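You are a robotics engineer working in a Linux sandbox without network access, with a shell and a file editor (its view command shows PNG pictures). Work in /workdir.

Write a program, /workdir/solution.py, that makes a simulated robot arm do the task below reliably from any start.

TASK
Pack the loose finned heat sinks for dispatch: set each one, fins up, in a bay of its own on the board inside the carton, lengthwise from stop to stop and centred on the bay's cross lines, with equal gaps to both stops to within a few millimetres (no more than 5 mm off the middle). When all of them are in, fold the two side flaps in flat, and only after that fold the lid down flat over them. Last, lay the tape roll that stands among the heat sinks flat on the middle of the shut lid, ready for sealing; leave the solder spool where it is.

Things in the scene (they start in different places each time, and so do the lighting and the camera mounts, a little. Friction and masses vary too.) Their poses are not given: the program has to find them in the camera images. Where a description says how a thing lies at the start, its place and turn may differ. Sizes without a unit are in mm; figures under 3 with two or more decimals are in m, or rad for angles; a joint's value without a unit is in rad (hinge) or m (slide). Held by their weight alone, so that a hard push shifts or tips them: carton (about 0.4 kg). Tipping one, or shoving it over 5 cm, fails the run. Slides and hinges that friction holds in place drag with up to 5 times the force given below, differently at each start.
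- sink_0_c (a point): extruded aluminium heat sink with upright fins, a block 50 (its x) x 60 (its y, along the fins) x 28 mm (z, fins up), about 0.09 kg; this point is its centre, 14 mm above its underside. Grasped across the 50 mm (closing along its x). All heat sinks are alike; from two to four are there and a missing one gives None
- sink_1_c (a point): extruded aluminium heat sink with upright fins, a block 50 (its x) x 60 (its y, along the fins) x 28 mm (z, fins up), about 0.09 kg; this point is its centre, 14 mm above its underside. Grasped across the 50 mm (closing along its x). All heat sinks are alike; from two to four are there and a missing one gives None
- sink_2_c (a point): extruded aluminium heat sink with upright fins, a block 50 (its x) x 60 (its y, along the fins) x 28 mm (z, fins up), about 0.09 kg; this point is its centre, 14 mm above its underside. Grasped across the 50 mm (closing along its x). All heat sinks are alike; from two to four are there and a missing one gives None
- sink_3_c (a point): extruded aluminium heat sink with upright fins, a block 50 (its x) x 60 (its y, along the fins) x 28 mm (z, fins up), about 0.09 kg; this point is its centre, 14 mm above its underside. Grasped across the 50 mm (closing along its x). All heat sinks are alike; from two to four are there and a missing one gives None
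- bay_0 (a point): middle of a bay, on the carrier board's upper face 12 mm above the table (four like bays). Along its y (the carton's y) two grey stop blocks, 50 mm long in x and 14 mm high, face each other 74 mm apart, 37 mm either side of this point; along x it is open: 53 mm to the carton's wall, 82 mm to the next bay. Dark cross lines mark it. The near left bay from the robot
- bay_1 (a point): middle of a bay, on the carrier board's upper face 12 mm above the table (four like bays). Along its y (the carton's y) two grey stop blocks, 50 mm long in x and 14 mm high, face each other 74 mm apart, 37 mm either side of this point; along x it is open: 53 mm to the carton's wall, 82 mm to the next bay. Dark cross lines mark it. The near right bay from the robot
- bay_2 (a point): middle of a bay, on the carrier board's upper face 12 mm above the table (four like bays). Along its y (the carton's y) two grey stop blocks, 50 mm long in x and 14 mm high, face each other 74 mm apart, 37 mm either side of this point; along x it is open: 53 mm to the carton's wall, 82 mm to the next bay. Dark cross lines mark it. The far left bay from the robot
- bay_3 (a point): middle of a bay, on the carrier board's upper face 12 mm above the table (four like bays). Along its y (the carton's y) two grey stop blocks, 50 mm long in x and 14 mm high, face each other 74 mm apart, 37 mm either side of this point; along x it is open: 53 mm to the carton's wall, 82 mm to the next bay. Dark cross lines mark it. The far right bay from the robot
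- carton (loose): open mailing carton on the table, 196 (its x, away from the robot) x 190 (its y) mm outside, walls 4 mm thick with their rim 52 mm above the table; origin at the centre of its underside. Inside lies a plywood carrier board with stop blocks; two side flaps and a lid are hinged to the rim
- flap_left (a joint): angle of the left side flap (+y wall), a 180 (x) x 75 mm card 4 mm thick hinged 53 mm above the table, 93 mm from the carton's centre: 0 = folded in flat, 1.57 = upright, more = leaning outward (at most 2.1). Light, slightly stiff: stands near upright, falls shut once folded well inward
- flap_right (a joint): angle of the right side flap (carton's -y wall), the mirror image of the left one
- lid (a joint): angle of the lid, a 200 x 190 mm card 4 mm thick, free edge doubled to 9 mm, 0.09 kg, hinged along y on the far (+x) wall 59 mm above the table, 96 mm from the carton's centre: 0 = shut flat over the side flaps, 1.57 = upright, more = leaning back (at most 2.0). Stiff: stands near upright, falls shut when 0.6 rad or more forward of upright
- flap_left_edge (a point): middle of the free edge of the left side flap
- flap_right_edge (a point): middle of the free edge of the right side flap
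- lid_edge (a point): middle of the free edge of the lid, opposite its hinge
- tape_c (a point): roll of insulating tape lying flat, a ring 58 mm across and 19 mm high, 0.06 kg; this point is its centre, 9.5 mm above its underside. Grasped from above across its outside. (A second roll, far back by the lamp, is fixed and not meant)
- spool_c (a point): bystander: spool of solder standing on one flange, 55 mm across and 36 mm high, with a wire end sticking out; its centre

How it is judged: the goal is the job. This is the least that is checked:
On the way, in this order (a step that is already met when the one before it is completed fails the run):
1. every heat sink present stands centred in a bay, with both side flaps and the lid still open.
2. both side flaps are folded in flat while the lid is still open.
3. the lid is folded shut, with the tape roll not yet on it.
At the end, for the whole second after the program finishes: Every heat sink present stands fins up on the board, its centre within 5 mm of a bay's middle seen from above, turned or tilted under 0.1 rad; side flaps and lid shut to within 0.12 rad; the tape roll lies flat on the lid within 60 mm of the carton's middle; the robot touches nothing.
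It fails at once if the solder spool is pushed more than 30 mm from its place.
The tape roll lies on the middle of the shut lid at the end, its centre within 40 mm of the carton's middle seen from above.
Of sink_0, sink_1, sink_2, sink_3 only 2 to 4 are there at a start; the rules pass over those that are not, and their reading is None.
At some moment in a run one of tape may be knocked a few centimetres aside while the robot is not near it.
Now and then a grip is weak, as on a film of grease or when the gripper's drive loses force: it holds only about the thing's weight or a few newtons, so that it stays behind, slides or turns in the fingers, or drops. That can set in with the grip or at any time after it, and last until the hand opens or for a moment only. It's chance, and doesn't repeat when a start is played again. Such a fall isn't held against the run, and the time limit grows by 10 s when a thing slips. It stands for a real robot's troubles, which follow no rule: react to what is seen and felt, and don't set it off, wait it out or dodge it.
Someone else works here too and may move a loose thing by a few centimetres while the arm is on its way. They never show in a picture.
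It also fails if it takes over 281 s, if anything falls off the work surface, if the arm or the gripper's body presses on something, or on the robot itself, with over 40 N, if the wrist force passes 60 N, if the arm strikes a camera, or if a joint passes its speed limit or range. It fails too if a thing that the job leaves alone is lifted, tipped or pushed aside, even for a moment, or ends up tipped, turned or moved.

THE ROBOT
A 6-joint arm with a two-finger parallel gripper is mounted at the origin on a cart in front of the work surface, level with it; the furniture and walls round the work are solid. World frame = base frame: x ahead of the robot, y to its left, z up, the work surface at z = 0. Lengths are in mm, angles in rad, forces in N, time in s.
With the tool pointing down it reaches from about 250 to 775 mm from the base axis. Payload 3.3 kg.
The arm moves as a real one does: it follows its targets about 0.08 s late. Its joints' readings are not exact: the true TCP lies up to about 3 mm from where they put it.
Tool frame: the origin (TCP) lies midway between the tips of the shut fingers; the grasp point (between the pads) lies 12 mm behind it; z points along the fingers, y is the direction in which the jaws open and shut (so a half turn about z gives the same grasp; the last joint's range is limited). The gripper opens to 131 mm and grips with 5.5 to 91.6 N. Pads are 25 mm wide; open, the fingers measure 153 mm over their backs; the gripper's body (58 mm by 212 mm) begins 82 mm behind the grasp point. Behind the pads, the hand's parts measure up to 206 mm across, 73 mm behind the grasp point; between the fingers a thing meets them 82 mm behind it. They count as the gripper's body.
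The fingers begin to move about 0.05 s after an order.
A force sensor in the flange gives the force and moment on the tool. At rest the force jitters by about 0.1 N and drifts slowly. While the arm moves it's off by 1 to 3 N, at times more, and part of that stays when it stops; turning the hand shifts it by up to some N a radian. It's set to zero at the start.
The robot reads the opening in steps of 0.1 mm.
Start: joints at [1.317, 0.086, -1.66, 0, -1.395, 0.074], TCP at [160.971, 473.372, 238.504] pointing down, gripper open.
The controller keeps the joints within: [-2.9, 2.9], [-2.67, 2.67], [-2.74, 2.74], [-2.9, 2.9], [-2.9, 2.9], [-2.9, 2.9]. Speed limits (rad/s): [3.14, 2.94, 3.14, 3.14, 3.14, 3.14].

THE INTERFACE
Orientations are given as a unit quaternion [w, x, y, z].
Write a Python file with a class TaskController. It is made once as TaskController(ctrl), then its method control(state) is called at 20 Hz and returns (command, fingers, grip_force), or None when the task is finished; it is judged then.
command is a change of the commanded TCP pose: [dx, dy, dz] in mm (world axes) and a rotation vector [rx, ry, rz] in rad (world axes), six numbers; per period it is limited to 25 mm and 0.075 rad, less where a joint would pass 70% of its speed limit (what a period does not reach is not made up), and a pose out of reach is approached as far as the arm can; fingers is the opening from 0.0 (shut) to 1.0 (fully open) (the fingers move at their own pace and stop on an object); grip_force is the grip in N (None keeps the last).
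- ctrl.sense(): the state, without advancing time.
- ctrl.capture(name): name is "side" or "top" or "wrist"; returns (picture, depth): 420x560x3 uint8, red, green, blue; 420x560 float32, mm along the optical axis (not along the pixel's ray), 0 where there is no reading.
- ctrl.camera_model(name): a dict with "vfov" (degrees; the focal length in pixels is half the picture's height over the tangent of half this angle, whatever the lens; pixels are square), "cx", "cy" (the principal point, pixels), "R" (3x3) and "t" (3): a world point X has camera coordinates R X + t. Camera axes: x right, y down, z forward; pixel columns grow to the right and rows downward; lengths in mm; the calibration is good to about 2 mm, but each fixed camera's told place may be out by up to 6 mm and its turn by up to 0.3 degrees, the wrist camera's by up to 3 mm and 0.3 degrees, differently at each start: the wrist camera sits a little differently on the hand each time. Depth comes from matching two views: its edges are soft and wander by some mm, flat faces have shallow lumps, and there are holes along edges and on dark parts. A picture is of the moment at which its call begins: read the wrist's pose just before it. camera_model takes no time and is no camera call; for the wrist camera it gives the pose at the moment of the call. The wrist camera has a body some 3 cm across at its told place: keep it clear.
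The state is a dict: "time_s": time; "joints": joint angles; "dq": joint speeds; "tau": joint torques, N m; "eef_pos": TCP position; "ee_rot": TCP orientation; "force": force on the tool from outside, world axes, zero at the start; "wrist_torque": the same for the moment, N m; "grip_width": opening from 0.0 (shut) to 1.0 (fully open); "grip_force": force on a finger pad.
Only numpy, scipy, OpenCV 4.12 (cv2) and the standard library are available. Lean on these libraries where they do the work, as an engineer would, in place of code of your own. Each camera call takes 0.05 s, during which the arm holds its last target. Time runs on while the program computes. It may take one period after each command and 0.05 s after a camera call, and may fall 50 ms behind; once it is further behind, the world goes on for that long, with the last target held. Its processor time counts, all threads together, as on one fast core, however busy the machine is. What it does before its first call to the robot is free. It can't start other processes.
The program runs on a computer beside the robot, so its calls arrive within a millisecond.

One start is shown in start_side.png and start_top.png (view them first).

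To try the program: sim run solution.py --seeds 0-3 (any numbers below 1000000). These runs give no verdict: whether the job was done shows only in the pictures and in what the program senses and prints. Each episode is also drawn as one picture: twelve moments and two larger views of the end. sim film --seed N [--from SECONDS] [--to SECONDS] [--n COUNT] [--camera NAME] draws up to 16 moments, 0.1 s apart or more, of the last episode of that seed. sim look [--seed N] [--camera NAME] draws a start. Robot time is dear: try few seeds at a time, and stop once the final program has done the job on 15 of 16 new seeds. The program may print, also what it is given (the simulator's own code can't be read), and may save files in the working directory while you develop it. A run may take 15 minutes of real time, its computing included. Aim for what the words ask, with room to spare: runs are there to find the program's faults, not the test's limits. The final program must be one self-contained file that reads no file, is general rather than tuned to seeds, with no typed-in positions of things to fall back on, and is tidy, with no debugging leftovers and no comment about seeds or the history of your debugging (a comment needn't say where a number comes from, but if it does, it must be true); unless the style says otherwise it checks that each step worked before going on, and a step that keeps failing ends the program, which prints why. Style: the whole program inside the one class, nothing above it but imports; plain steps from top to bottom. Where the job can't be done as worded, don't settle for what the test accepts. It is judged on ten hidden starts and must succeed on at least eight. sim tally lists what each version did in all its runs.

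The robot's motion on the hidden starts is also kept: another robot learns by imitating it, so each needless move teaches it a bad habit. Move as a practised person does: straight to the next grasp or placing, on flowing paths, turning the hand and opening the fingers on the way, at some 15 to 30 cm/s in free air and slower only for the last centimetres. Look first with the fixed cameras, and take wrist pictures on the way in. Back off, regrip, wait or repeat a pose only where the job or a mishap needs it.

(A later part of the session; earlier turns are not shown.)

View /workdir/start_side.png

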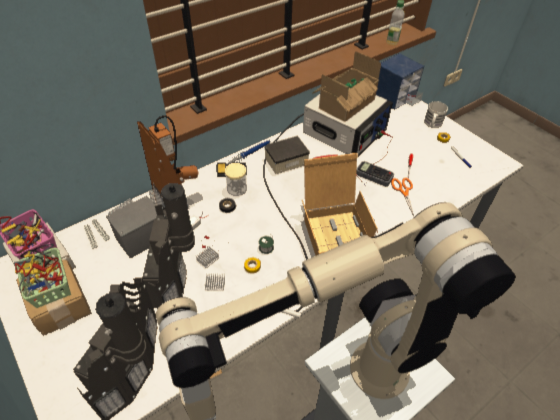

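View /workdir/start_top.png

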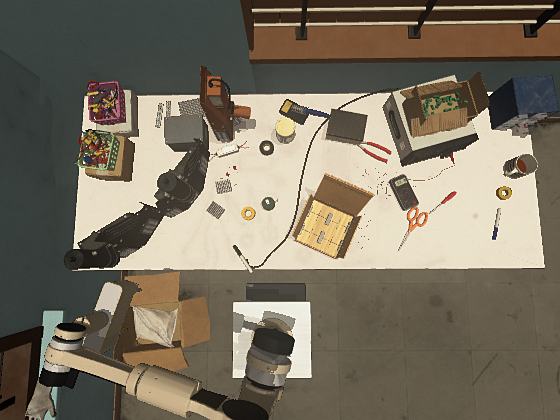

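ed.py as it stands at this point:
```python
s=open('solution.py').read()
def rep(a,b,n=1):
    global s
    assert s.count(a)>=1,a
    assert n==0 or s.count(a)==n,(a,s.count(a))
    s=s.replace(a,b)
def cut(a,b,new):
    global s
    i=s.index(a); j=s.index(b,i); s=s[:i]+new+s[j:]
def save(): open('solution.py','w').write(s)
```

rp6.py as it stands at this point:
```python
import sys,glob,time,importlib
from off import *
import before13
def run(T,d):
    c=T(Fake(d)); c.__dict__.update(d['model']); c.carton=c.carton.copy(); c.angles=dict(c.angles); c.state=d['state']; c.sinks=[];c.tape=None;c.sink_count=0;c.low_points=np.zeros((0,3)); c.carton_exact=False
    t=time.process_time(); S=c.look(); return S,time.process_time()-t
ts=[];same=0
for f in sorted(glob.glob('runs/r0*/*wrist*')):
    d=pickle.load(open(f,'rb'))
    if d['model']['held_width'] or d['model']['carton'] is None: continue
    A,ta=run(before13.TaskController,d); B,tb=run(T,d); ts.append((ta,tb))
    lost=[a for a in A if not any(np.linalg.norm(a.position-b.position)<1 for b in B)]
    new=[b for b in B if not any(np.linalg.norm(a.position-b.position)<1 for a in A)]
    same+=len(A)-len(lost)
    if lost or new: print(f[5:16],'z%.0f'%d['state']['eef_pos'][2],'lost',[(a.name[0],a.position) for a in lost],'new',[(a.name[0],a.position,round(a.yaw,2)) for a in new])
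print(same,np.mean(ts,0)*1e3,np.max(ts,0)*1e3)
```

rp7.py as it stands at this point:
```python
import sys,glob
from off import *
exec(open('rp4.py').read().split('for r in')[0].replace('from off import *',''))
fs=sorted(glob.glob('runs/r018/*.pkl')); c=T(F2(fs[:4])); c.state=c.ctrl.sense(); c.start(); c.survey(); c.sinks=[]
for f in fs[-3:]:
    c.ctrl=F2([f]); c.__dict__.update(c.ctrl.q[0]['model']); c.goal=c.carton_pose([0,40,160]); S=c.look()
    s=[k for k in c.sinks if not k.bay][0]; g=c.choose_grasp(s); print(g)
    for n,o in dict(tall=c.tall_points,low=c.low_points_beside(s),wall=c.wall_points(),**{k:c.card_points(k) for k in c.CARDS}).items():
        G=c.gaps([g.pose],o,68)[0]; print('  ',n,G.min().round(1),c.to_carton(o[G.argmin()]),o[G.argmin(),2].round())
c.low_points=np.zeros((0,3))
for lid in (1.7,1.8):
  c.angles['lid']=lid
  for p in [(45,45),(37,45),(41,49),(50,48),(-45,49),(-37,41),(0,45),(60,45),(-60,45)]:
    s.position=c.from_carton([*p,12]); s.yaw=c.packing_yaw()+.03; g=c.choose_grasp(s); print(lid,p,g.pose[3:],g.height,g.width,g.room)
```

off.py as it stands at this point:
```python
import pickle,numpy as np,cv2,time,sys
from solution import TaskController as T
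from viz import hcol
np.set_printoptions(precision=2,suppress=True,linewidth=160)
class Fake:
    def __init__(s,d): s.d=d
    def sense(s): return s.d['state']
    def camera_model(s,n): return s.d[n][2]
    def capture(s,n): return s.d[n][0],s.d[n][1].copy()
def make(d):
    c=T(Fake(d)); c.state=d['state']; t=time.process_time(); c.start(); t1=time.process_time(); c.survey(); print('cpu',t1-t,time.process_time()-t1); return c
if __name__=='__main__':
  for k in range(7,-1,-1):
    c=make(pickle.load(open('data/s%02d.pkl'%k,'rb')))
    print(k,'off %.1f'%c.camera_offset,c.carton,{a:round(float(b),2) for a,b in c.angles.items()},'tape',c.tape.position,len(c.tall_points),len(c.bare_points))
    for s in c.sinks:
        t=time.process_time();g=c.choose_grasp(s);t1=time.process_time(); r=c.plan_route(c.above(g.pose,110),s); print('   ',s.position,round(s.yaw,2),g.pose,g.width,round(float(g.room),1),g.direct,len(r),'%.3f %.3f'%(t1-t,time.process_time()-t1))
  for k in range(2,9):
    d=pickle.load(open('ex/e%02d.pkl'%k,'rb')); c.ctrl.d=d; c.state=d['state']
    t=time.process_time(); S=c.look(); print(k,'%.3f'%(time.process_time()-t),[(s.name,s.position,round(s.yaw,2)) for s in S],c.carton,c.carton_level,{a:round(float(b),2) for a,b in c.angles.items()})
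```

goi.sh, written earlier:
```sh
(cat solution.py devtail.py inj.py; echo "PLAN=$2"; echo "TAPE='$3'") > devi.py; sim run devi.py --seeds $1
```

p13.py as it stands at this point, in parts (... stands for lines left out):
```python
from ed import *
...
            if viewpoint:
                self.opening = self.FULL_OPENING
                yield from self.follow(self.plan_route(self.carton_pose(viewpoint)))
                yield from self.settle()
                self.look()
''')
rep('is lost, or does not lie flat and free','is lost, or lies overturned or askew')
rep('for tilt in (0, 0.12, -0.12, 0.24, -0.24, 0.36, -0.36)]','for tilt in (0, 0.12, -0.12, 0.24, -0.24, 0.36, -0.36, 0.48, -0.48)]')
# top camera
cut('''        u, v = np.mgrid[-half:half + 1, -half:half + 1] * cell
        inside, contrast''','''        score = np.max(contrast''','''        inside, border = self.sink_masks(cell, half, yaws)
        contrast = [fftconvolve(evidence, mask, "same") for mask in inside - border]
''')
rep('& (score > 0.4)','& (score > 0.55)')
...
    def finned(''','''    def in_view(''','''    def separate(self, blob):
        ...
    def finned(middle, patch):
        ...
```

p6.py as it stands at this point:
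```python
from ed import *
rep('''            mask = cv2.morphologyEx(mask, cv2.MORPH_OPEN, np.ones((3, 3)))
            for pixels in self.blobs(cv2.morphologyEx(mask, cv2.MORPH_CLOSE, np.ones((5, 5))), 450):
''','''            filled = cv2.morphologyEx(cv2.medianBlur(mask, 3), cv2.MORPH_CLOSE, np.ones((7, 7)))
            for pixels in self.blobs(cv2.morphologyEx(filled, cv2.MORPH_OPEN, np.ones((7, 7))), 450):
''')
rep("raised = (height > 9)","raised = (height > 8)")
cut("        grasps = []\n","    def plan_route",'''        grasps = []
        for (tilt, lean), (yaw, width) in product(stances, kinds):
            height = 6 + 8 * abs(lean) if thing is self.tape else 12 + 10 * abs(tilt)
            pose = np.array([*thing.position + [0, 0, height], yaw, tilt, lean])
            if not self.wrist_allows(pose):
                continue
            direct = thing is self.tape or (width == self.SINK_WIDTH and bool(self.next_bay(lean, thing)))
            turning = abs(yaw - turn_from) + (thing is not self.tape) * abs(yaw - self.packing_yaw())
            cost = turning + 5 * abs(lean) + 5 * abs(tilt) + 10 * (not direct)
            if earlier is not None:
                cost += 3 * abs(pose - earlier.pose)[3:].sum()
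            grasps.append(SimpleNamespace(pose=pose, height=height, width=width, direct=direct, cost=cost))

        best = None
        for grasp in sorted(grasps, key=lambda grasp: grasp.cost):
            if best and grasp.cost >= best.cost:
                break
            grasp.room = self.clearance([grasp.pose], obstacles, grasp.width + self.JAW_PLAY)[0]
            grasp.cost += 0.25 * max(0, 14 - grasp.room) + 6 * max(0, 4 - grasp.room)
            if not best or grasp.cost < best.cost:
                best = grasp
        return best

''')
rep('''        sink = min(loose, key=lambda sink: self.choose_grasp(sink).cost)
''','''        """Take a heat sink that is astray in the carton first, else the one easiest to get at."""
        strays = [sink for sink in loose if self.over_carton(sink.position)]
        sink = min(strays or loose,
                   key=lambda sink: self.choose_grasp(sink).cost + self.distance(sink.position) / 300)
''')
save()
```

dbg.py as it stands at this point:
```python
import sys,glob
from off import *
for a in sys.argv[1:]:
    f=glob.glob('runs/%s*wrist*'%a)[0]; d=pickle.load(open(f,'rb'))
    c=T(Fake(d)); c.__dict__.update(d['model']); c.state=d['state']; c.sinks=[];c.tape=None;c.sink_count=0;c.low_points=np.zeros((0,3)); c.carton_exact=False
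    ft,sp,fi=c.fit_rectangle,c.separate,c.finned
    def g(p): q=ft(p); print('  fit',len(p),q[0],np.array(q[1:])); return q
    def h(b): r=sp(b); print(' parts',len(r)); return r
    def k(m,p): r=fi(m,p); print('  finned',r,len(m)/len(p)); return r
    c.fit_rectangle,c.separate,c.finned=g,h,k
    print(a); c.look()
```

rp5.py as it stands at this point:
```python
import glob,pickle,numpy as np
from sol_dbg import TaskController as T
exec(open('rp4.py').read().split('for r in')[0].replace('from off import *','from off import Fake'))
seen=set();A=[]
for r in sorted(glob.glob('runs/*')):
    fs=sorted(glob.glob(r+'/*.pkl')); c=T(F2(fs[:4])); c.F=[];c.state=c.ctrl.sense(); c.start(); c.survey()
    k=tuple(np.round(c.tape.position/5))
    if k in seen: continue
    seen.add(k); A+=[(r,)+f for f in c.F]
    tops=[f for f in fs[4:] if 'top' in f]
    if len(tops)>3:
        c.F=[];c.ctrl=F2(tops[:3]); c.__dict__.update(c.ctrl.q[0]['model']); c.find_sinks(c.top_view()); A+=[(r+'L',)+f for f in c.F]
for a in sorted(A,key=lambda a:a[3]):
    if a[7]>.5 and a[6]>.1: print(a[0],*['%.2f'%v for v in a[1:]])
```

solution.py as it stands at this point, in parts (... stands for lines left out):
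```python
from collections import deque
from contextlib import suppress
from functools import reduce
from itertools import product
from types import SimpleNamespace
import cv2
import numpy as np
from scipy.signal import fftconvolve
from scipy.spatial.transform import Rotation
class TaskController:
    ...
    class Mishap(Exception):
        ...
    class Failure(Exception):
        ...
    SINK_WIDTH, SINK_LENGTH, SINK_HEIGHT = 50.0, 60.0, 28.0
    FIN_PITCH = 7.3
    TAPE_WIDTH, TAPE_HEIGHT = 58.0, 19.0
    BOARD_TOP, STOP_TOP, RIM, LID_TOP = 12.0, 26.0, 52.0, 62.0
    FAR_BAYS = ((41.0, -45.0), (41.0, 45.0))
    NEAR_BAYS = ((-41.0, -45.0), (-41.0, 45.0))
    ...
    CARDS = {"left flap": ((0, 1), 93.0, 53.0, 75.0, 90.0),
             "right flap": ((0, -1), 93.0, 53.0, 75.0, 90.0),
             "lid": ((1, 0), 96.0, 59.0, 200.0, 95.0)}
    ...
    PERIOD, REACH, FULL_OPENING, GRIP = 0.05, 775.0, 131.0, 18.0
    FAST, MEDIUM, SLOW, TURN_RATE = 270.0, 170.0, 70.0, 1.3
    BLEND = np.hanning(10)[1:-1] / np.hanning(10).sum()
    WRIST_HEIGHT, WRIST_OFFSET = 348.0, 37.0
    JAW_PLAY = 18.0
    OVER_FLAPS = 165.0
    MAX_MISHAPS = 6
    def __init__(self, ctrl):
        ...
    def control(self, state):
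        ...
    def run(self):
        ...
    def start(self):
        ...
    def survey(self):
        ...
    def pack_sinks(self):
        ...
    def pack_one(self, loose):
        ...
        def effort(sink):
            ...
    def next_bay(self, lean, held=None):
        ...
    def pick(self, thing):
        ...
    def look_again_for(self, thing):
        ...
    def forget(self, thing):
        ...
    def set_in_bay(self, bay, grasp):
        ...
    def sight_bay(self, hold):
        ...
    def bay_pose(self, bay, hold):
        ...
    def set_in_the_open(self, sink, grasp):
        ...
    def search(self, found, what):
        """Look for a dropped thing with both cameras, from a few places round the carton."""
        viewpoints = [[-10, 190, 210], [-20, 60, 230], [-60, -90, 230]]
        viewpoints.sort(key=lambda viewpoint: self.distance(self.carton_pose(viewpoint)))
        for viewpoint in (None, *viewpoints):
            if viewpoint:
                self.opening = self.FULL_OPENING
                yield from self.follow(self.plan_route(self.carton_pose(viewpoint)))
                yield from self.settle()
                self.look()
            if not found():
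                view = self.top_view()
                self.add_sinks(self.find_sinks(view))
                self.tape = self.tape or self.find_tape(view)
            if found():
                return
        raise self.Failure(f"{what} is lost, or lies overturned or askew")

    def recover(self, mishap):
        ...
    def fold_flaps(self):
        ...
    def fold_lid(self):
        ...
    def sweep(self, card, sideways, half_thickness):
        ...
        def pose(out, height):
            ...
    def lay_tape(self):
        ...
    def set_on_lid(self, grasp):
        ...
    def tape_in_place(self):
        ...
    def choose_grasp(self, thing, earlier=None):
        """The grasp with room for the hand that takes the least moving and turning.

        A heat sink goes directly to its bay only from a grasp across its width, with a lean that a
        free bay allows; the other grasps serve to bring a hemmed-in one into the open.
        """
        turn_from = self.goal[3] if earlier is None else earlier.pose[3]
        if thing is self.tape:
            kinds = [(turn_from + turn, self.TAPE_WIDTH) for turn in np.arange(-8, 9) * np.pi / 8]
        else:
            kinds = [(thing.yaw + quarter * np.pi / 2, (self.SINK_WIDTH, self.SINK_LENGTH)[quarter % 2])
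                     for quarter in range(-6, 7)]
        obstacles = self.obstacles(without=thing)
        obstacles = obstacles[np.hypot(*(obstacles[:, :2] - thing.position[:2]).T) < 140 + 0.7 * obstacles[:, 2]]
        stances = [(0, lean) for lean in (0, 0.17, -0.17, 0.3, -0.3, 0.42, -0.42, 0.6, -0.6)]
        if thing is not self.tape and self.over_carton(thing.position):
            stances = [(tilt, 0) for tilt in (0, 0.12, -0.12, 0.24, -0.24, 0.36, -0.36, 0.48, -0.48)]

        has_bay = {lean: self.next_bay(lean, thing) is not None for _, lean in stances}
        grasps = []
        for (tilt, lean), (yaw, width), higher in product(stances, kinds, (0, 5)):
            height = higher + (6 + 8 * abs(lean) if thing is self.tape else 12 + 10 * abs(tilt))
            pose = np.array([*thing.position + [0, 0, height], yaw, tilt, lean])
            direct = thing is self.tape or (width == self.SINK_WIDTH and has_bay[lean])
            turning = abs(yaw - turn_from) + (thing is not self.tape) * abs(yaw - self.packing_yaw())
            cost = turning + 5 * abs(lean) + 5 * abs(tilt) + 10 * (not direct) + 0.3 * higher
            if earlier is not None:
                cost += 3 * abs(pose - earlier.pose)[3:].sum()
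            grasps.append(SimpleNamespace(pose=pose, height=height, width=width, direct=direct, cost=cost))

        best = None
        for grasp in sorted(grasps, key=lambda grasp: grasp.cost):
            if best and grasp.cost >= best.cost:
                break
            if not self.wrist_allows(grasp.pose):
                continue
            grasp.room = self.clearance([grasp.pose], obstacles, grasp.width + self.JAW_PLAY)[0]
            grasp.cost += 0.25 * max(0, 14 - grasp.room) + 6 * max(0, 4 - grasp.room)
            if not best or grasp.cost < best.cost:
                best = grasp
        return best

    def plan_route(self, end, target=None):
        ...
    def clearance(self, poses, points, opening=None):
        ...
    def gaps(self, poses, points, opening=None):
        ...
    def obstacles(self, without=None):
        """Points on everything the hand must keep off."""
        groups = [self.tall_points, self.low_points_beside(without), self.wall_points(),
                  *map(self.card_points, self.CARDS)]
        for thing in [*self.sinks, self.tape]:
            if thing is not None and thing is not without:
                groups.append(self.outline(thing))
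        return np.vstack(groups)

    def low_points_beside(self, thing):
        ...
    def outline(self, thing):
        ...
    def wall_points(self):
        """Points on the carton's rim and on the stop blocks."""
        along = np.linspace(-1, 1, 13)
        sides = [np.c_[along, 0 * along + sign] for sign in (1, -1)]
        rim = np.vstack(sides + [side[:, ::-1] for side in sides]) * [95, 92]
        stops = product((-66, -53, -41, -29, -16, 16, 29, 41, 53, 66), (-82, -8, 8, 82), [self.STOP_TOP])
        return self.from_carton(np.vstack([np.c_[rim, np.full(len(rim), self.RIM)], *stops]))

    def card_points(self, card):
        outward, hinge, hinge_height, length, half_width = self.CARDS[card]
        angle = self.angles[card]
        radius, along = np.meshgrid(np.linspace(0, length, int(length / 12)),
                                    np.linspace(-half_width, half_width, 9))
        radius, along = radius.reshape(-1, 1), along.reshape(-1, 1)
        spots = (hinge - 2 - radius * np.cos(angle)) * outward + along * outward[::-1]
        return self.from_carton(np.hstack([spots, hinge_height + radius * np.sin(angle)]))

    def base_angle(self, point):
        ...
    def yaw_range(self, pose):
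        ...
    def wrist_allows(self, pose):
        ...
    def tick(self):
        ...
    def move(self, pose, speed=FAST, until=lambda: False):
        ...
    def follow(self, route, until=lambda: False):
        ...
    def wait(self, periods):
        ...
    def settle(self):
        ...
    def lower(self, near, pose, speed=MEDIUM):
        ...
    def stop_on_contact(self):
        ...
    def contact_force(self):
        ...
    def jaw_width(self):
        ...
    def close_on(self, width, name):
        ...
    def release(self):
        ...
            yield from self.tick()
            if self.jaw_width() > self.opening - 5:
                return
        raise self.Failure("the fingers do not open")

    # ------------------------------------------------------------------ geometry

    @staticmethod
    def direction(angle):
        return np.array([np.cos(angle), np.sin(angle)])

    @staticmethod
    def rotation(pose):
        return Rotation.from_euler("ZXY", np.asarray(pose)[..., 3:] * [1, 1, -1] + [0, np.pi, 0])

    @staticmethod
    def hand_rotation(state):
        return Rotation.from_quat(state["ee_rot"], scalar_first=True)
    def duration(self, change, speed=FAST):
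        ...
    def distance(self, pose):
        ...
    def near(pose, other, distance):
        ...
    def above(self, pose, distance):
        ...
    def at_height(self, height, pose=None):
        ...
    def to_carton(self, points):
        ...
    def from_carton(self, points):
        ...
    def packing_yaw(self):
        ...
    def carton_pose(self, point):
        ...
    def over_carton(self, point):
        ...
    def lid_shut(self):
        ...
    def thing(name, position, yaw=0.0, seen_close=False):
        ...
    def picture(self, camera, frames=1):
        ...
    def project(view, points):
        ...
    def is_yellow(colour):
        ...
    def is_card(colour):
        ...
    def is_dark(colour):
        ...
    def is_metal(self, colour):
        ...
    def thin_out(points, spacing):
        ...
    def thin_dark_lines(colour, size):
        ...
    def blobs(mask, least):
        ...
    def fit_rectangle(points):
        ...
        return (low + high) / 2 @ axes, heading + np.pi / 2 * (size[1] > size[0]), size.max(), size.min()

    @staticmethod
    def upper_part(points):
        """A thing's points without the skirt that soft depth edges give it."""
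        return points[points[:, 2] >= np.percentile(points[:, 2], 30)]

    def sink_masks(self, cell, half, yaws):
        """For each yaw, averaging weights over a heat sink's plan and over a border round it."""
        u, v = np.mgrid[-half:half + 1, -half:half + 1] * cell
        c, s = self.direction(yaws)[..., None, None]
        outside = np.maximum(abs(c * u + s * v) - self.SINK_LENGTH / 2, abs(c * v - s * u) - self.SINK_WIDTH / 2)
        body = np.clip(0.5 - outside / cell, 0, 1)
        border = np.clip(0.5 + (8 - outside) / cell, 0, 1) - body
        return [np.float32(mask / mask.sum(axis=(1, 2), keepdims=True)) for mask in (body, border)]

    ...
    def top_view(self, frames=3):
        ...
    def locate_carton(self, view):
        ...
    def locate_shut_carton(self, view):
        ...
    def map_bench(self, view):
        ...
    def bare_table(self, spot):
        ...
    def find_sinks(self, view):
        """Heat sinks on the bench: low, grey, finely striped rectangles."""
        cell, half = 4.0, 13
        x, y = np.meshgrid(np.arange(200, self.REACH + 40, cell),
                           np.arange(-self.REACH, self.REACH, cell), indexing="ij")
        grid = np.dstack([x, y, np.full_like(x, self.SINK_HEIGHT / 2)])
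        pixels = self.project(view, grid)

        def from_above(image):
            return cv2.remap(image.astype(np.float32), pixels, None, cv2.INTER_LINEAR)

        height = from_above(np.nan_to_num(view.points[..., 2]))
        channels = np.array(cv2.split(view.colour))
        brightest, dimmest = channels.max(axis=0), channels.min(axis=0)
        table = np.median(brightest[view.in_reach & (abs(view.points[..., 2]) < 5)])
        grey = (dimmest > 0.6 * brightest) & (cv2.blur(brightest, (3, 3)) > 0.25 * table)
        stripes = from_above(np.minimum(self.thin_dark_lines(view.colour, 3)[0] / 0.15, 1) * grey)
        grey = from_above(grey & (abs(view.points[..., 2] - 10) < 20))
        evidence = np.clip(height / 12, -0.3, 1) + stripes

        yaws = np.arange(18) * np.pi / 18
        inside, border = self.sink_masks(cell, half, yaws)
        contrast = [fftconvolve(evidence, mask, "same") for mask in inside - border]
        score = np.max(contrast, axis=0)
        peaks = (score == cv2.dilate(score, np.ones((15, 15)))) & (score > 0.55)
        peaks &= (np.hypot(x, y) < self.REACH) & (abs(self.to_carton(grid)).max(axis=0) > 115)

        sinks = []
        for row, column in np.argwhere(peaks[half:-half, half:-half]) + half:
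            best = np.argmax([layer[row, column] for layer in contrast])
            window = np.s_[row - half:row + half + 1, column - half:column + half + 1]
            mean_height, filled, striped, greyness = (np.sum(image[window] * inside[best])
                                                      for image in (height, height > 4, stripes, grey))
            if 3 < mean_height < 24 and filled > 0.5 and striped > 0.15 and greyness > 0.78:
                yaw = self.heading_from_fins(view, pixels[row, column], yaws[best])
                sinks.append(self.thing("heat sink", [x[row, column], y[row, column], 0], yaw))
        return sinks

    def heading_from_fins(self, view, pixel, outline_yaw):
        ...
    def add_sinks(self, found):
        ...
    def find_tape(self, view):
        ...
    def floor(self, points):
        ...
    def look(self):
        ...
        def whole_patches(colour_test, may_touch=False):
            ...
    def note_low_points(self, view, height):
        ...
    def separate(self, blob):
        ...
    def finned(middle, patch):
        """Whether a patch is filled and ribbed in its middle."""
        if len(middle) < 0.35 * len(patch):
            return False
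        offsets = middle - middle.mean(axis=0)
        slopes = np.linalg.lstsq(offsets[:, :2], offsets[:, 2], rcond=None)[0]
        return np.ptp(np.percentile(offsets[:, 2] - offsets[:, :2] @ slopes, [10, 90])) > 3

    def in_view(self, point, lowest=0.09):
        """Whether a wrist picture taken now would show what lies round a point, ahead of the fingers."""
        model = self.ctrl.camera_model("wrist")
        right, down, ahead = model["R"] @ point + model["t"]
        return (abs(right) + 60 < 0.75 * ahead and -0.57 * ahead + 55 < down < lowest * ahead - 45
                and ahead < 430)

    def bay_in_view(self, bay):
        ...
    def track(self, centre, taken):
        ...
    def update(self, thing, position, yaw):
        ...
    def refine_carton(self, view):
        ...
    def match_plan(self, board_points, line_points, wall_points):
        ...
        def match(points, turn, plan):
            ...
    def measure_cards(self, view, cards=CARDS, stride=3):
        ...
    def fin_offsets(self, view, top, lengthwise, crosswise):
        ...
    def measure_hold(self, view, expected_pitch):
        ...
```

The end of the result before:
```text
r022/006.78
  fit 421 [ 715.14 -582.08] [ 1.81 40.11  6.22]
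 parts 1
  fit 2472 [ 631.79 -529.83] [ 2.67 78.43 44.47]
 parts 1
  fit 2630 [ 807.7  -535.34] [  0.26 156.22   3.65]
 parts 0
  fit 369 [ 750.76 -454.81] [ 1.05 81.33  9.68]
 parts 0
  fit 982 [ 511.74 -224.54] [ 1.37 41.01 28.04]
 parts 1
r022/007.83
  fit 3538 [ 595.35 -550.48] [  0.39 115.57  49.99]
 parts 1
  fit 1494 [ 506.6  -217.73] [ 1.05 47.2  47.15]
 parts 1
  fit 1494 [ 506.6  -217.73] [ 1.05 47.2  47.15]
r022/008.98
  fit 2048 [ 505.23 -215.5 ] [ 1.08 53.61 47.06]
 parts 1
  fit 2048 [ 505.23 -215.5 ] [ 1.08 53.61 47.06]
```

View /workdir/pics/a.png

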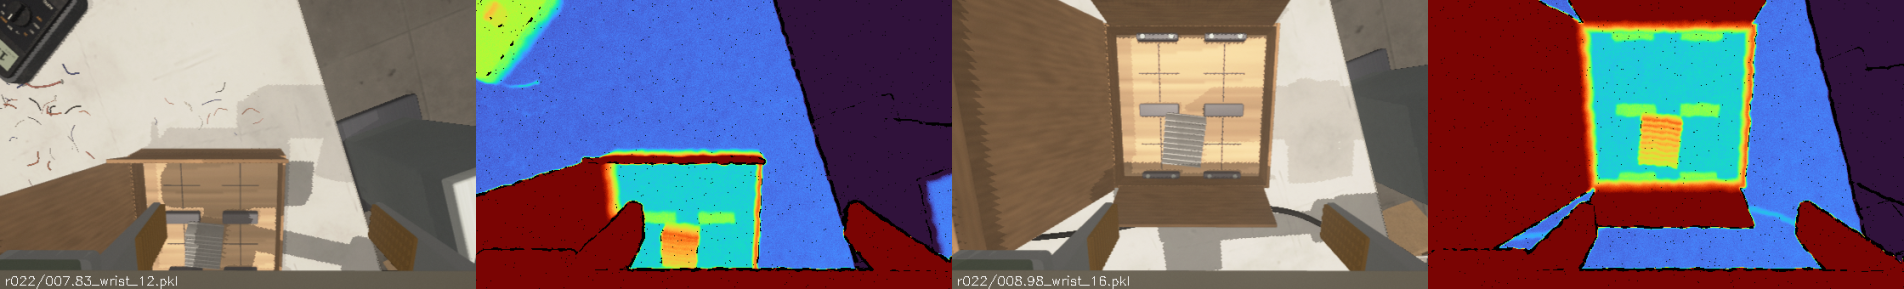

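```bash
cd /workdir && cat > p17.py <<'EOF'
from ed import *
cut('''    @staticmethod
    def upper_part''','''    def sink_masks''','''    @staticmethod
    def slopes(points):
        offsets = points - points.mean(axis=0)
        return np.linalg.lstsq(offsets[:, :2], offsets[:, 2], rcond=None)[0]

    def upper_part(self, points):
        """A thing's points without the skirt that soft depth edges give it, also if it lies aslant."""
        heights = points[:, 2]
        slopes = self.slopes(points[heights >= np.percentile(heights, 30)])
        if np.hypot(*slopes) > 0.13:
            heights = heights - points[:, :2] @ slopes
        return points[heights >= np.percentile(heights, 30)]

''')
cut('''    @staticmethod
    def finned''','''    def in_view''','''    def finned(self, middle, patch):
        """Whether a patch is filled and ribbed in its middle."""
        return (len(middle) > 0.35 * len(patch)
                and np.ptp(np.percentile(middle[:, 2] - middle[:, :2] @ self.slopes(middle), [10, 90])) > 3)

''')
cut('''        viewpoints = [[-10, 190''','''            if viewpoint:''','''        left, middle, right = [-10, 190, 210], [-20, 60, 230], [-60, -90, 230]
        viewpoints = (middle, left, right) if self.over_carton(self.goal) else (left, middle, right)
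        for viewpoint in (None, *viewpoints):
''')
rep(', 0.36, -0.36, 0.48, -0.48)]',', 0.36, -0.36)]')
rep('''            pose = np.array([*thing.position + [0, 0, height], yaw, tilt, lean])
''','''            if (self.SINK_HEIGHT - height) * np.cos(tilt) - width / 2 * np.sin(abs(tilt)) < 2:
                continue  # The raised finger would pass over the heat sink.
            pose = np.array([*thing.position + [0, 0, height], yaw, tilt, lean])
''')
rep('''        """Points on everything the hand must keep off."""
        groups = [self.tall_points, self.low_points_beside(without), self.wall_points(),
                  *map(self.card_points, self.CARDS)]
''','''        """Points on everything the hand must keep off; to reach into the carton it may ease the lid back."""
        reaching_in = without is not None and self.over_carton(without.position) and not self.lid_shut()
        groups = [self.tall_points, self.low_points_beside(without), self.wall_points(),
                  self.card_points("left flap"), self.card_points("right flap"),
                  self.card_points("lid", 1.95 if reaching_in else None)]
''')
rep('''    def card_points(self, card):''','''    def card_points(self, card, angle=None):''')
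rep('''        angle = self.angles[card]
        radius, along''','''        angle = angle or self.angles[card]
        radius, along''')
save()
EOF
python3 p17.py; python3 rp6.py; python3 rp7.py | tail -18
```

```text
r018/008.98 z120 lost [] new [('h', array([550.37,  16.71,   3.98]), np.float64(0.2))]
r019/016.61 z165 lost [('h', array([ 393.69, -268.63,   23.38]))] new []
r019/017.21 z153 lost [('h', array([ 393.74, -269.61,   23.38]))] new []
r019/017.56 z105 lost [('h', array([ 391.29, -267.26,   23.57]))] new []
r020/002.69 z126 lost [] new [('h', array([468.76,  77.84,   1.08]), np.float64(1.66))]
r020/003.04 z76 lost [] new [('h', array([469.47,  78.  ,   1.26]), np.float64(1.65))]
r020/003.79 z119 lost [] new [('h', array([468.96,  78.22,   1.15]), np.float64(1.65)), ('h', array([500.91, 149.29,   1.15]), np.float64(0.29))]
r020/004.29 z120 lost [] new [('h', array([469.13,  78.66,   1.17]), np.float64(1.65)), ('h', array([500.6 , 149.15,   1.17]), np.float64(0.28))]
r020/005.34 z124 lost [] new [('h', array([499.63, 150.49,   1.61]), np.float64(0.3))]
r022/002.68 z126 lost [] new [('h', array([468.88,  77.58,   1.1 ]), np.float64(1.66))]
r022/003.03 z76 lost [] new [('h', array([469.22,  77.92,   1.28]), np.float64(1.64))]
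r022/008.98 z231 lost [] new [('h', array([ 505.6 , -210.4 ,   19.41]), np.float64(1.09))]
677 [45.08 50.35] [142.75 152.22]
1.7 (45, 45) [-1.95  0.36  0.  ] 15.6 50.0 9.966903686523438
1.7 (37, 45) [-1.95  0.36  0.  ] 15.6 50.0 17.45071029663086
1.7 (41, 49) [-1.95  0.36  0.  ] 15.6 50.0 13.596511840820312
1.7 (50, 48) [-1.95  0.36  0.  ] 15.6 50.0 5.635749816894531
1.7 (-45, 49) [-1.95 -0.12  0.  ] 13.2 50.0 7.459098815917969
1.7 (-37, 41) [-1.95  0.    0.  ] 12 50.0 12.363990783691406
1.7 (0, 45) [-1.95  0.12  0.  ] 13.2 50.0 21.89228057861328
1.7 (60, 45) [-1.95  0.36  0.  ] 15.6 50.0 -3.6347885131835938
1.7 (-60, 45) [-1.95 -0.36  0.  ] 15.6 50.0 -3.6909332275390625
1.8 (45, 45) [-1.95  0.36  0.  ] 15.6 50.0 9.966903686523438
1.8 (37, 45) [-1.95  0.36  0.  ] 15.6 50.0 17.45071029663086
1.8 (41, 49) [-1.95  0.36  0.  ] 15.6 50.0 13.596511840820312
1.8 (50, 48) [-1.95  0.36  0.  ] 15.6 50.0 5.635749816894531
1.8 (-45, 49) [-1.95 -0.12  0.  ] 13.2 50.0 7.459098815917969
1.8 (-37, 41) [-1.95  0.    0.  ] 12 50.0 12.363990783691406
1.8 (0, 45) [-1.95  0.12  0.  ] 13.2 50.0 21.89228057861328
1.8 (60, 45) [-1.95  0.36  0.  ] 15.6 50.0 -3.6347885131835938
1.8 (-60, 45) [-1.95 -0.36  0.  ] 15.6 50.0 -3.6909332275390625
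```

```bash
cd /workdir && sh goi.sh 14 "[]" bias; sh goi.sh 13 "['in','skip','skip','high','x']" table
```

```text
seed 14: ran (65.61 s, 0.31 s of it while the program computed)
  peaks (forces smoothed over 0.04 s; joint_speed as a share of its limit): {'wrist_N': 3.73, 'joint_speed': 0.5}; upsets: ['tape knocked at 21.6 s']
  printed:
    runs/r023
    9.3 s: the heat sink does not stand centred in its bay
    28.8 s: the heat sink is not where it was seen
    36.6 s: the heat sink does not stand centred in its bay
    Done: heat sinks packed, carton shut, tape roll on the lid.
    n 4 err [array([ 1.8, -1.4, -0. ]), array([-1.01,  0.32,  0.01]), array([-0.  ,  0.55,  0.  ]), array([0.79, 0.17, 0.01])] tape [-0.59 -1.12] [-0.01 -0.02  0.04]
seed 14 drawn, picture: /workdir/pics/film_33_14.png
1 run
seed 13: ran (67.25 s, 0.15 s of it while the program computed)
  peaks (forces smoothed over 0.04 s; joint_speed as a share of its limit): {'wrist_N': 10.25, 'joint_speed': 0.69}; upsets: ['sink_0 was moved 32 mm at 1.6 s', 'tape knocked at 56.9 s']
  printed:
    runs/r024
    drop in 5.8 [-12.31  65.84] 177.08496315005036
    6.3 s: the load slipped out of the fingers
    13.8 s: the heat sink does not stand centred in its bay
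    16.6 s: the load slipped out of the fingers
    drop high 27.4 [ 40.48 226.96] 150.85605674101296
    27.8 s: the load slipped out of the fingers
    Done: heat sinks packed, carton shut, tape roll on the lid.
    n 4 err [array([-1.12, -1.59, -0.02]), array([-0.98,  3.45, -0.  ]), array([0.83, 2.85, 0.  ]), array([-0.87,  0.93,  0.02])] tape [0.32 0.61] [-0.01 -0.02  0.03]
seed 13 drawn, picture: /workdir/pics/film_34_13.png
1 run
```

```bash
cd /workdir && awk '$1>24&&$1<32' runs/r023/log.txt | grep -v cards | cut -c1-330; echo; grep -E "hold|release|picked|MISHAP|carton|look" runs/r024/log.txt | awk '$1>8&&$1<50' | sed 's/array//g;s/np.float64//g' | cut -c1-300
```

```text
24.31 carton True [ 432.05 -231.65] -0.205 -0.2
24.31 hold namespace(centre=array([ 0.54,  0.  , -1.66]), pitch=np.float64(-0.0), roll=0.0)
25.26 release [ 479.57 -195.03   32.53   -1.78    0.32    0.  ] [-0.28 -0.49  0.39] [ 0.46  0.8  -1.35]
26.06 carton True [ 431.79 -232.08] -0.206 -0.2
26.06 look [ 459.03 -186.45   97.45] [('h', array([ 464.2 , -286.25,   11.84]), 1.37, (41.0, -45.0), array([ 42.8, -46.4])), ('h', array([ 480.19, -195.89,   11.68]), 1.35, (41.0, 45.0), array([39.99, 45.32]))]
26.06 route [array([ 426.84, -141.63,  165.  ,   -1.71,    0.27,    0.  ]), array([320.  , 121.  , 127.  ,  -1.35,   0.  ,   0.  ])] 0.024
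27.66 look [322.24 111.69 122.45] [('t', array([535.51, 210.5 ,  -0.3 ]), 0.0, None, '')]
28.01 look [321.23 120.72  73.98] []
28.76 look [320.18 120.81 119.21] [('t', array([535.06, 209.77,  -0.33]), 0.0, None, '')]
28.76 MISHAP the heat sink is not where it was seen
29.26 look [319.95 121.1  120.12] [('t', array([534.98, 209.39,  -0.3 ]), 0.0, None, '')]
29.26 route [array([524.69,   0.37, 127.72,  -0.4 ,   0.  ,   0.  ])] 0.012
30.46 look [518.14   7.37 123.65] [('h', array([626.55, 150.48,   0.51]), 2.74, None, ''), ('h', array([521.83,  -0.78,   0.51]), 2.76, None, '')]
30.86 look [525.1    2.27  70.77] [('h', array([626.54, 149.79,   0.55]), 2.73, None, ''), ('h', array([522.15,  -0.79,   0.55]), 2.77, None, '')]
31.76 close [522.15  -0.79  12.55  -0.37   0.     0.  ]

8.55 carton True [ 485.09 -243.41] -0.386 1.2
8.55 look [ 483.86 -197.47  146.35] [('h', ([ 507.81, -215.59,   20.46]), 0.99, None, ([10.59, 34.32]))]
8.90 carton True [ 485.09 -243.41] -0.386 1.2
8.90 look [ 497.01 -204.36   95.18] [('h', ([ 508.99, -213.97,   21.54]), 1.0, None, ([11.07, 36.27]))]
10.80 picked namespace(pose=([ 508.99, -213.97,   35.94,   -2.14,    0.24,    0.  ]), height=14.4, width=50.0, direct=True, cost=(1.478921928947564), room=(13.858620643615723))
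10.80 carton True [ 485.09 -243.41] -0.386 1.2
10.80 hold namespace(centre=([4.76, 0.  , 1.13]), pitch=(-0.2636576625721972), roll=(-0.21305831172380005))
11.60 carton True [ 485.18 -243.84] -0.386 2.0
11.60 hold namespace(centre=([5.05, 0.  , 1.12]), pitch=(-0.2636576625721972), roll=(-0.21188949139675153))
12.50 release [ 507.17 -294.08   36.62   -1.96    0.36    0.2 ] [-0.08  2.59  0.01] [ 2.82 -0.42 -0.44]
13.25 carton True [ 485.24 -244.26] -0.385 2.0
13.25 look [ 483.1  -292.3   101.13] []
13.55 carton True [ 485.27 -243.92] -0.384 1.6
13.55 look [ 465.93 -294.76  154.82] [('h', ([ 505.23, -294.35,   12.95]), 1.21, None, ([ 37.39, -39.29]))]
13.85 MISHAP the heat sink does not stand centred in its bay
14.30 carton True [ 485.33 -243.79] -0.382 1.6
14.30 look [ 463.94 -297.4   165.65] [('h', ([ 504.74, -294.15,   12.93]), 1.19, None, ([ 36.8 , -39.48]))]
14.75 carton True [ 484.89 -244.03] -0.386 1.2
14.75 look [ 467.05 -285.99  137.08] [('h', ([ 504.9 , -294.35,   12.54]), 1.2, None, ([ 37.48, -39.09]))]
15.15 carton True [ 484.87 -244.28] -0.387 1.4
15.15 look [ 484.31 -286.51   79.6 ] [('h', ([ 503.54, -294.39,   12.59]), 1.19, None, ([ 36.21, -39.34]))]
16.55 MISHAP the load slipped out of the fingers
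17.60 carton True [ 484.84 -243.43] -0.386 1.3
17.60 look [ 504.22 -292.04  166.04] [('h', ([ 510.24, -296.59,   12.44]), 1.19, None, ([ 43.57, -39.67]))]
18.10 carton True [ 484.67 -243.9 ] -0.386 1.2
18.10 look [ 482.04 -281.2   136.87] [('h', ([ 510.32, -297.05,   12.45]), 1.2, None, ([ 43.8 , -39.56]))]
18.45 carton True [ 484.66 -244.26] -0.386 1.4
18.45 look [ 490.39 -284.76   85.64] [('h', ([ 510.16, -297.58,   12.58]), 1.2, None, ([ 43.71, -39.78]))]
20.40 picked namespace(pose=([ 510.16, -297.58,   28.18,   -1.94,    0.36,    0.  ]), height=15.6, width=50.0, direct=True, cost=(2.4421587847078685), room=(11.561695098876953))
20.45 carton True [ 484.89 -243.72] -0.387 1.4
20.45 hold namespace(centre=([2.7 , 0.  , 1.11]), pitch=(-0.0), roll=(-0.3686794573019048))
21.00 carton True [ 484.94 -243.77] -0.388 1.4
21.00 hold namespace(centre=([1.  , 0.  , 1.05]), pitch=(-0.0), roll=(-0.3641195000964276))
22.00 release [ 506.53 -303.83   29.93   -1.96    0.38    0.  ] [0.07 2.68 0.06] [ 3.06  0.02 -0.21]
22.75 carton True [ 484.86 -244.24] -0.388 1.4
22.75 look [ 485.56 -291.59   97.33] [('h', ([ 505.16, -302.46,   12.5 ]), 1.18, (41.0, -45.0), ([ 40.8 , -46.23]))]
24.65 look [667.1   76.32 124.54] [('h', ([660.34, -12.5 ,   1.61]), 1.66, None, ''), ('h', ([668.9 ,  87.85,   1.61]), 1.37, None, ''), ('h', ([499.59, 150.84,   1.61]), 0.29, None, '')]
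25.00 look [670.37  86.13  76.53] [('h', ([660.99, -12.98,   1.68]), 1.66, None, ''), ('h', ([668.95,  87.42,   1.68]), 1.38, None, '')]
26.50 picked namespace(pose=([668.95,  87.42,  13.68,  -1.76,   0.  ,   0.  ]), height=12, width=50.0, direct=True, cost=(0.24367607197441266), room=(32.43707275390625))
27.70 carton True [ 482.25 -243.34] -0.386 1.0
27.70 hold None
27.80 MISHAP the load slipped out of the fingers
28.25 carton True [ 482.99 -243.31] -0.385 1.0
28.25 look [ 555.01 -174.74  176.8 ] []
29.20 carton True [ 482.99 -243.31] -0.385 1.0
29.20 look [ 489.5  -175.87  231.53] [('h', ([ 503.43, -301.48,   12.98]), 1.18, (41.0, -45.0), ([ 40.8 , -46.23]))]
30.30 look [543.33 -60.99 209.87] [('h', ([567.19, -87.77,   4.26]), 1.05, None, ''), ('h', ([661.97, -11.49,   1.43]), 1.65, None, '')]
31.15 look [656.17 -11.43 126.36] [('h', ([564.58, -87.  ,   4.18]), 1.01, None, ''), ('h', ([661.46, -11.02,   1.56]), 1.67, None, '')]
31.50 look [664.42  -8.53  77.05] [('h', ([564.55, -86.57,   7.2 ]), 1.05, None, ''), ('h', ([661.22, -11.25,   1.63]), 1.66, None, '')]
33.00 picked namespace(pose=([661.22, -11.25,  13.63,  -1.48,   0.  ,   0.  ]), height=12, width=50.0, direct=True, cost=(0.49367297961244283), room=(35.21807861328125))
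33.90 carton True [ 482.99 -243.31] -0.385 1.0
33.90 hold namespace(centre=([ 3.71,  0.  , -1.99]), pitch=(-0.0), roll=0.0)
34.55 carton True [ 483.49 -243.65] -0.386 1.1
34.55 hold namespace(centre=([ 3.74,  0.  , -2.  ]), pitch=(-0.0), roll=0.0)
35.50 release [ 537.92 -213.15   33.94   -1.96    0.34    0.  ] [-0.01  2.69  0.01] [3.19 0.13 0.04]
36.30 carton True [ 483.54 -244.04] -0.386 1.1
36.30 look [ 516.45 -205.62   99.54] [('h', ([ 503.95, -302.22,   13.09]), 1.18, (41.0, -45.0), ([ 40.8 , -46.23])), ('h', ([ 537.43, -213.66,   12.92]), 1.17, None, ([38.5 , 48.42]))]
36.60 carton True [ 483.4  -243.82] -0.386 0.8
36.60 look [ 503.16 -200.4   154.56] [('h', ([ 503.78, -302.01,   12.77]), 1.18, (41.0, -45.0), ([ 40.8 , -46.23])), ('h', ([ 538.73, -214.03,   12.82]), 1.19, (41.0, 45.0), ([40.02, 48.45]))]
37.40 look [563.16 -90.52 133.35] [('h', ([568.11, -88.17,   6.52]), 1.01, None, '')]
37.80 look [566.97 -84.65  76.58] [('h', ([568.44, -88.36,   7.11]), 1.01, None, '')]
39.30 picked namespace(pose=([568.44, -88.36,  19.11,  -2.13,   0.  ,   0.  ]), height=12, width=50.0, direct=True, cost=(1.5568913512585658), room=(8.480342864990234))
40.40 carton True [ 483.4  -243.82] -0.386 0.8
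40.40 hold namespace(centre=([ 2.69,  0.  , -2.05]), pitch=(-0.16163886422585133), roll=0.0)
41.10 carton True [ 486.01 -245.26] -0.392 1.8
41.10 hold namespace(centre=([ 3.07,  0.  , -2.12]), pitch=(-0.16163886422585133), roll=0.0)
42.05 release [ 432.23 -268.09   27.39   -1.96    0.      0.16] [0.03 2.63 0.17] [ 4.16 -0.65 -0.55]
42.80 carton True [ 485.28 -245.18] -0.387 2.0
42.80 look [ 428.94 -270.77   96.41] [('h', ([ 508.39, -296.78,   13.59]), 1.19, None, ([ 40.86, -39.08])), ('h', ([ 435.81, -262.8 ,   13.59]), 1.19, None, ([-39.17, -34.98]))]
43.10 carton True [ 485.38 -244.57] -0.386 1.8
43.10 look [ 427.27 -278.29  155.08] [('h', ([ 504.77, -302.75,   13.38]), 1.2, (41.0, -45.0), ([ 39.88, -46.59])), ('h', ([ 432.29, -268.48,   13.38]), 1.18, (-41.0, -45.0), ([-40.17, -42.15]))]
45.15 look [496.16 142.93 124.  ] [('h', ([498.86, 145.88,   1.37]), 0.3, None, '')]
45.55 look [499.18 151.14  69.05] [('h', ([498.92, 145.75,   1.5 ]), 0.28, None, '')]
47.05 picked namespace(pose=([498.92, 145.75,  13.5 ,   0.28,   0.  ,   0.  ]), height=12, width=50.0, direct=True, cost=(2.389560940018086), room=(13.672157287597656))
48.55 carton True [ 485.38 -244.57] -0.386 1.8
48.55 hold namespace(centre=([ 1.23,  0.  , -3.16]), pitch=(-0.0), roll=0.0)
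49.25 carton True [ 485.38 -244.57] -0.386 1.8
49.25 hold namespace(centre=([ 1.42,  0.  , -3.16]), pitch=(-0.0), roll=0.0)
```

```bash
cd /workdir && sed 's/^            if 3 < mean_height/            self.F.append((x[row,column],y[row,column],score[row,column],mean_height,filled,striped,greyness))\n&/; s/(score > 0.55)/(score > 0.42)/' solution.py > sol_dbg.py; cat > rp5.py <<'EOF'
import glob,pickle,numpy as np
from sol_dbg import TaskController as T
exec(open('rp4.py').read().split('for r in')[0].replace('from off import *','from off import Fake'))
A=[]
for r in sorted(glob.glob('runs/*')):
    fs=sorted(glob.glob(r+'/*.pkl')); c=T(F2(fs[:4])); c.F=[];c.state=c.ctrl.sense(); c.start(); c.survey()
    A+=[(r,)+f for f in c.F]
    tops=[f for f in fs[4:] if 'top' in f]
    if len(tops)>3:
        c.F=[];c.ctrl=F2(tops[:3]); c.__dict__.update(c.ctrl.q[0]['model']); c.find_sinks(c.top_view()); A+=[(r+'L',)+f for f in c.F]
for a in sorted(A,key=lambda a:a[3]):
    if a[7]>.6 and a[6]>.1 and a[4]<26 and (a[3]<.95 or a[4]<7 or a[5]<.8 or a[6]<.3): print(a[0],*['%.2f'%v for v in a[1:]])
print(len(A)); import os; print(os.listdir('data'))
EOF
python3 rp5.py; grep survey runs/r023/log.txt; python3 - <<'EOF'
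import numpy as np
a=np.loadtxt('/workdir/runs/r024/traj.txt'); dq=abs(np.diff(a[:,18:24],axis=0))/np.diff(a[:,0])[:,None]/3.14
for i in np.flatnonzero(dq.max(1)>.5): print(a[i,0],a[i,1:10],dq[i].round(2))
EOF
```

```text
runs/r004 320.00 109.00 0.42 3.78 0.42 0.25 0.90
runs/r015 348.00 141.00 0.42 4.98 0.46 0.24 0.95
runs/r014 320.00 109.00 0.43 4.74 0.50 0.22 0.86
runs/r014L 324.00 117.00 0.43 4.54 0.50 0.20 0.88
runs/r000L 316.00 121.00 0.44 5.09 0.54 0.26 0.93
runs/r012L 308.00 113.00 0.44 3.41 0.38 0.29 0.76
runs/r013L 360.00 141.00 0.44 4.76 0.51 0.13 0.85
runs/r011L 316.00 109.00 0.45 4.03 0.45 0.25 0.91
runs/r018 324.00 121.00 0.45 3.17 0.37 0.24 0.88
runs/r009L 312.00 109.00 0.45 4.27 0.43 0.27 0.80
runs/r022L 324.00 113.00 0.45 4.45 0.47 0.30 0.97
runs/r000 316.00 121.00 0.46 4.82 0.52 0.24 0.92
runs/r010 320.00 113.00 0.46 6.08 0.67 0.29 0.98
runs/r010 360.00 141.00 0.46 5.28 0.52 0.19 0.94
runs/r012 308.00 117.00 0.48 3.64 0.42 0.29 0.76
runs/r024L 328.00 117.00 0.49 5.45 0.54 0.29 0.96
runs/r020 324.00 117.00 0.49 4.83 0.51 0.31 0.97
runs/r010L 356.00 145.00 0.51 5.16 0.49 0.19 0.95
runs/r023L 320.00 113.00 0.52 4.94 0.49 0.28 0.91
runs/r022 328.00 117.00 0.52 6.26 0.70 0.29 0.97
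runs/r024 328.00 117.00 0.52 6.26 0.70 0.29 0.97
runs/r010L 320.00 113.00 0.52 7.01 0.68 0.29 0.98
runs/r021 320.00 121.00 0.53 5.64 0.59 0.25 0.93
runs/r019 320.00 121.00 0.54 5.50 0.54 0.25 0.92
runs/r023 320.00 121.00 0.58 5.20 0.56 0.24 0.93
runs/r009 572.00 1.00 0.79 8.28 0.91 0.54 1.00
runs/r014 564.00 -11.00 0.79 5.96 0.76 0.62 0.99
runs/r022 668.00 -7.00 0.81 8.62 0.93 0.58 1.00
runs/r024 668.00 -7.00 0.81 8.62 0.93 0.58 1.00
runs/r015 640.00 9.00 0.81 5.00 0.70 0.63 1.00
runs/r012 568.00 1.00 0.81 7.33 0.84 0.55 1.00
runs/r022L 668.00 -7.00 0.82 8.39 0.93 0.57 1.00
runs/r020 668.00 -7.00 0.82 9.37 0.95 0.58 1.00
runs/r018 636.00 157.00 0.83 6.14 0.72 0.57 1.00
runs/r024L 668.00 -7.00 0.83 9.63 0.95 0.57 1.00
runs/r021 500.00 -19.00 0.85 10.30 0.98 0.60 1.00
runs/r006 544.00 -15.00 0.86 6.69 0.89 0.69 1.00
runs/r001 556.00 -23.00 0.88 13.85 1.00 0.67 1.00
runs/r005 556.00 -23.00 0.88 13.85 1.00 0.67 1.00
runs/r008 556.00 -23.00 0.88 13.85 1.00 0.67 1.00
runs/r013 556.00 -23.00 0.88 13.85 1.00 0.67 1.00
runs/r023 500.00 -15.00 0.88 10.07 0.97 0.62 1.00
runs/r019 492.00 -15.00 0.88 11.29 1.00 0.67 1.00
runs/r010 616.00 97.00 0.89 9.41 0.92 0.56 1.00
runs/r022 476.00 89.00 0.89 9.20 0.93 0.61 1.00
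runs/r024 476.00 89.00 0.89 9.20 0.93 0.61 1.00
runs/r002 484.00 53.00 0.90 8.85 0.92 0.49 1.00
runs/r020 476.00 81.00 0.91 9.75 0.99 0.66 1.00
runs/r017 680.00 173.00 0.91 13.79 0.95 0.54 0.97
runs/r001 564.00 221.00 0.92 13.02 0.98 0.69 1.00
runs/r005 564.00 221.00 0.92 13.02 0.98 0.69 1.00
runs/r008 564.00 221.00 0.92 13.02 0.98 0.69 1.00
runs/r013 564.00 221.00 0.92 13.02 0.98 0.69 1.00
runs/r015 492.00 69.00 0.92 9.26 0.98 0.58 1.00
runs/r012 692.00 25.00 0.93 10.64 0.92 0.64 1.00
runs/r000 692.00 41.00 0.93 9.31 0.96 0.61 1.00
runs/r012 588.00 133.00 0.94 8.17 0.93 0.57 1.00
runs/r001 492.00 101.00 0.94 10.34 0.92 0.59 1.00
runs/r005 492.00 101.00 0.94 10.34 0.92 0.59 1.00
runs/r008 492.00 101.00 0.94 10.34 0.92 0.59 1.00
runs/r013 492.00 101.00 0.94 10.34 0.92 0.59 1.00
runs/r009 588.00 133.00 0.94 8.22 0.91 0.57 1.00
runs/r009 692.00 25.00 0.94 10.88 0.94 0.64 1.00
runs/r021 624.00 157.00 0.95 12.80 0.97 0.69 1.00
runs/r024L 676.00 97.00 0.95 11.06 0.92 0.63 1.00
510
['s01.pkl', 's05.pkl', 's04.pkl', 's00.pkl', 's06.pkl', 's02.pkl', 's03.pkl', 's07.pkl']
0.00 survey [ 438.86 -225.5    -0.19] {'left flap': np.float64(1.9206561764680035), 'right flap': np.float64(1.862959916780851), 'lid': np.float64(1.7915399739665414)} [(array([320., 121.,   0.]), np.float64(1.79)), (array([400., 237.,   0.]), np.float64(1.88)), (array([500., -15.,   0.]), np.float64(1.44)), (array([620.,  61.,   0.]), np.float64(0.92)), (array([624., 157.,   0.]), np.float64(2.75))] [525.26 246.09   0.  ] 2.04702
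11.15 [ 5.07607e+02 -2.29408e+02  1.64278e+02  5.07839e+02 -2.60260e+02
  1.70400e+02 -2.03200e+00  3.09000e-01  1.16000e-01] [0.28 0.03 0.03 0.35 0.04 0.62]
11.2 [ 5.06916e+02 -2.39026e+02  1.67542e+02  5.07548e+02 -2.72016e+02
  1.70103e+02 -2.00600e+00  3.27000e-01  1.45000e-01] [0.31 0.01 0.05 0.39 0.04 0.68]
11.25 [ 5.06480e+02 -2.50059e+02  1.70130e+02  5.07311e+02 -2.81550e+02
  1.67029e+02 -1.98400e+00  3.41000e-01  1.69000e-01] [0.31 0.03 0.06 0.41 0.01 0.68]
11.3 [ 5.06163e+02 -2.61593e+02  1.72230e+02  5.07146e+02 -2.88213e+02
  1.60362e+02 -1.96900e+00  3.51000e-01  1.86000e-01] [0.29 0.08 0.07 0.37 0.   0.62]
```

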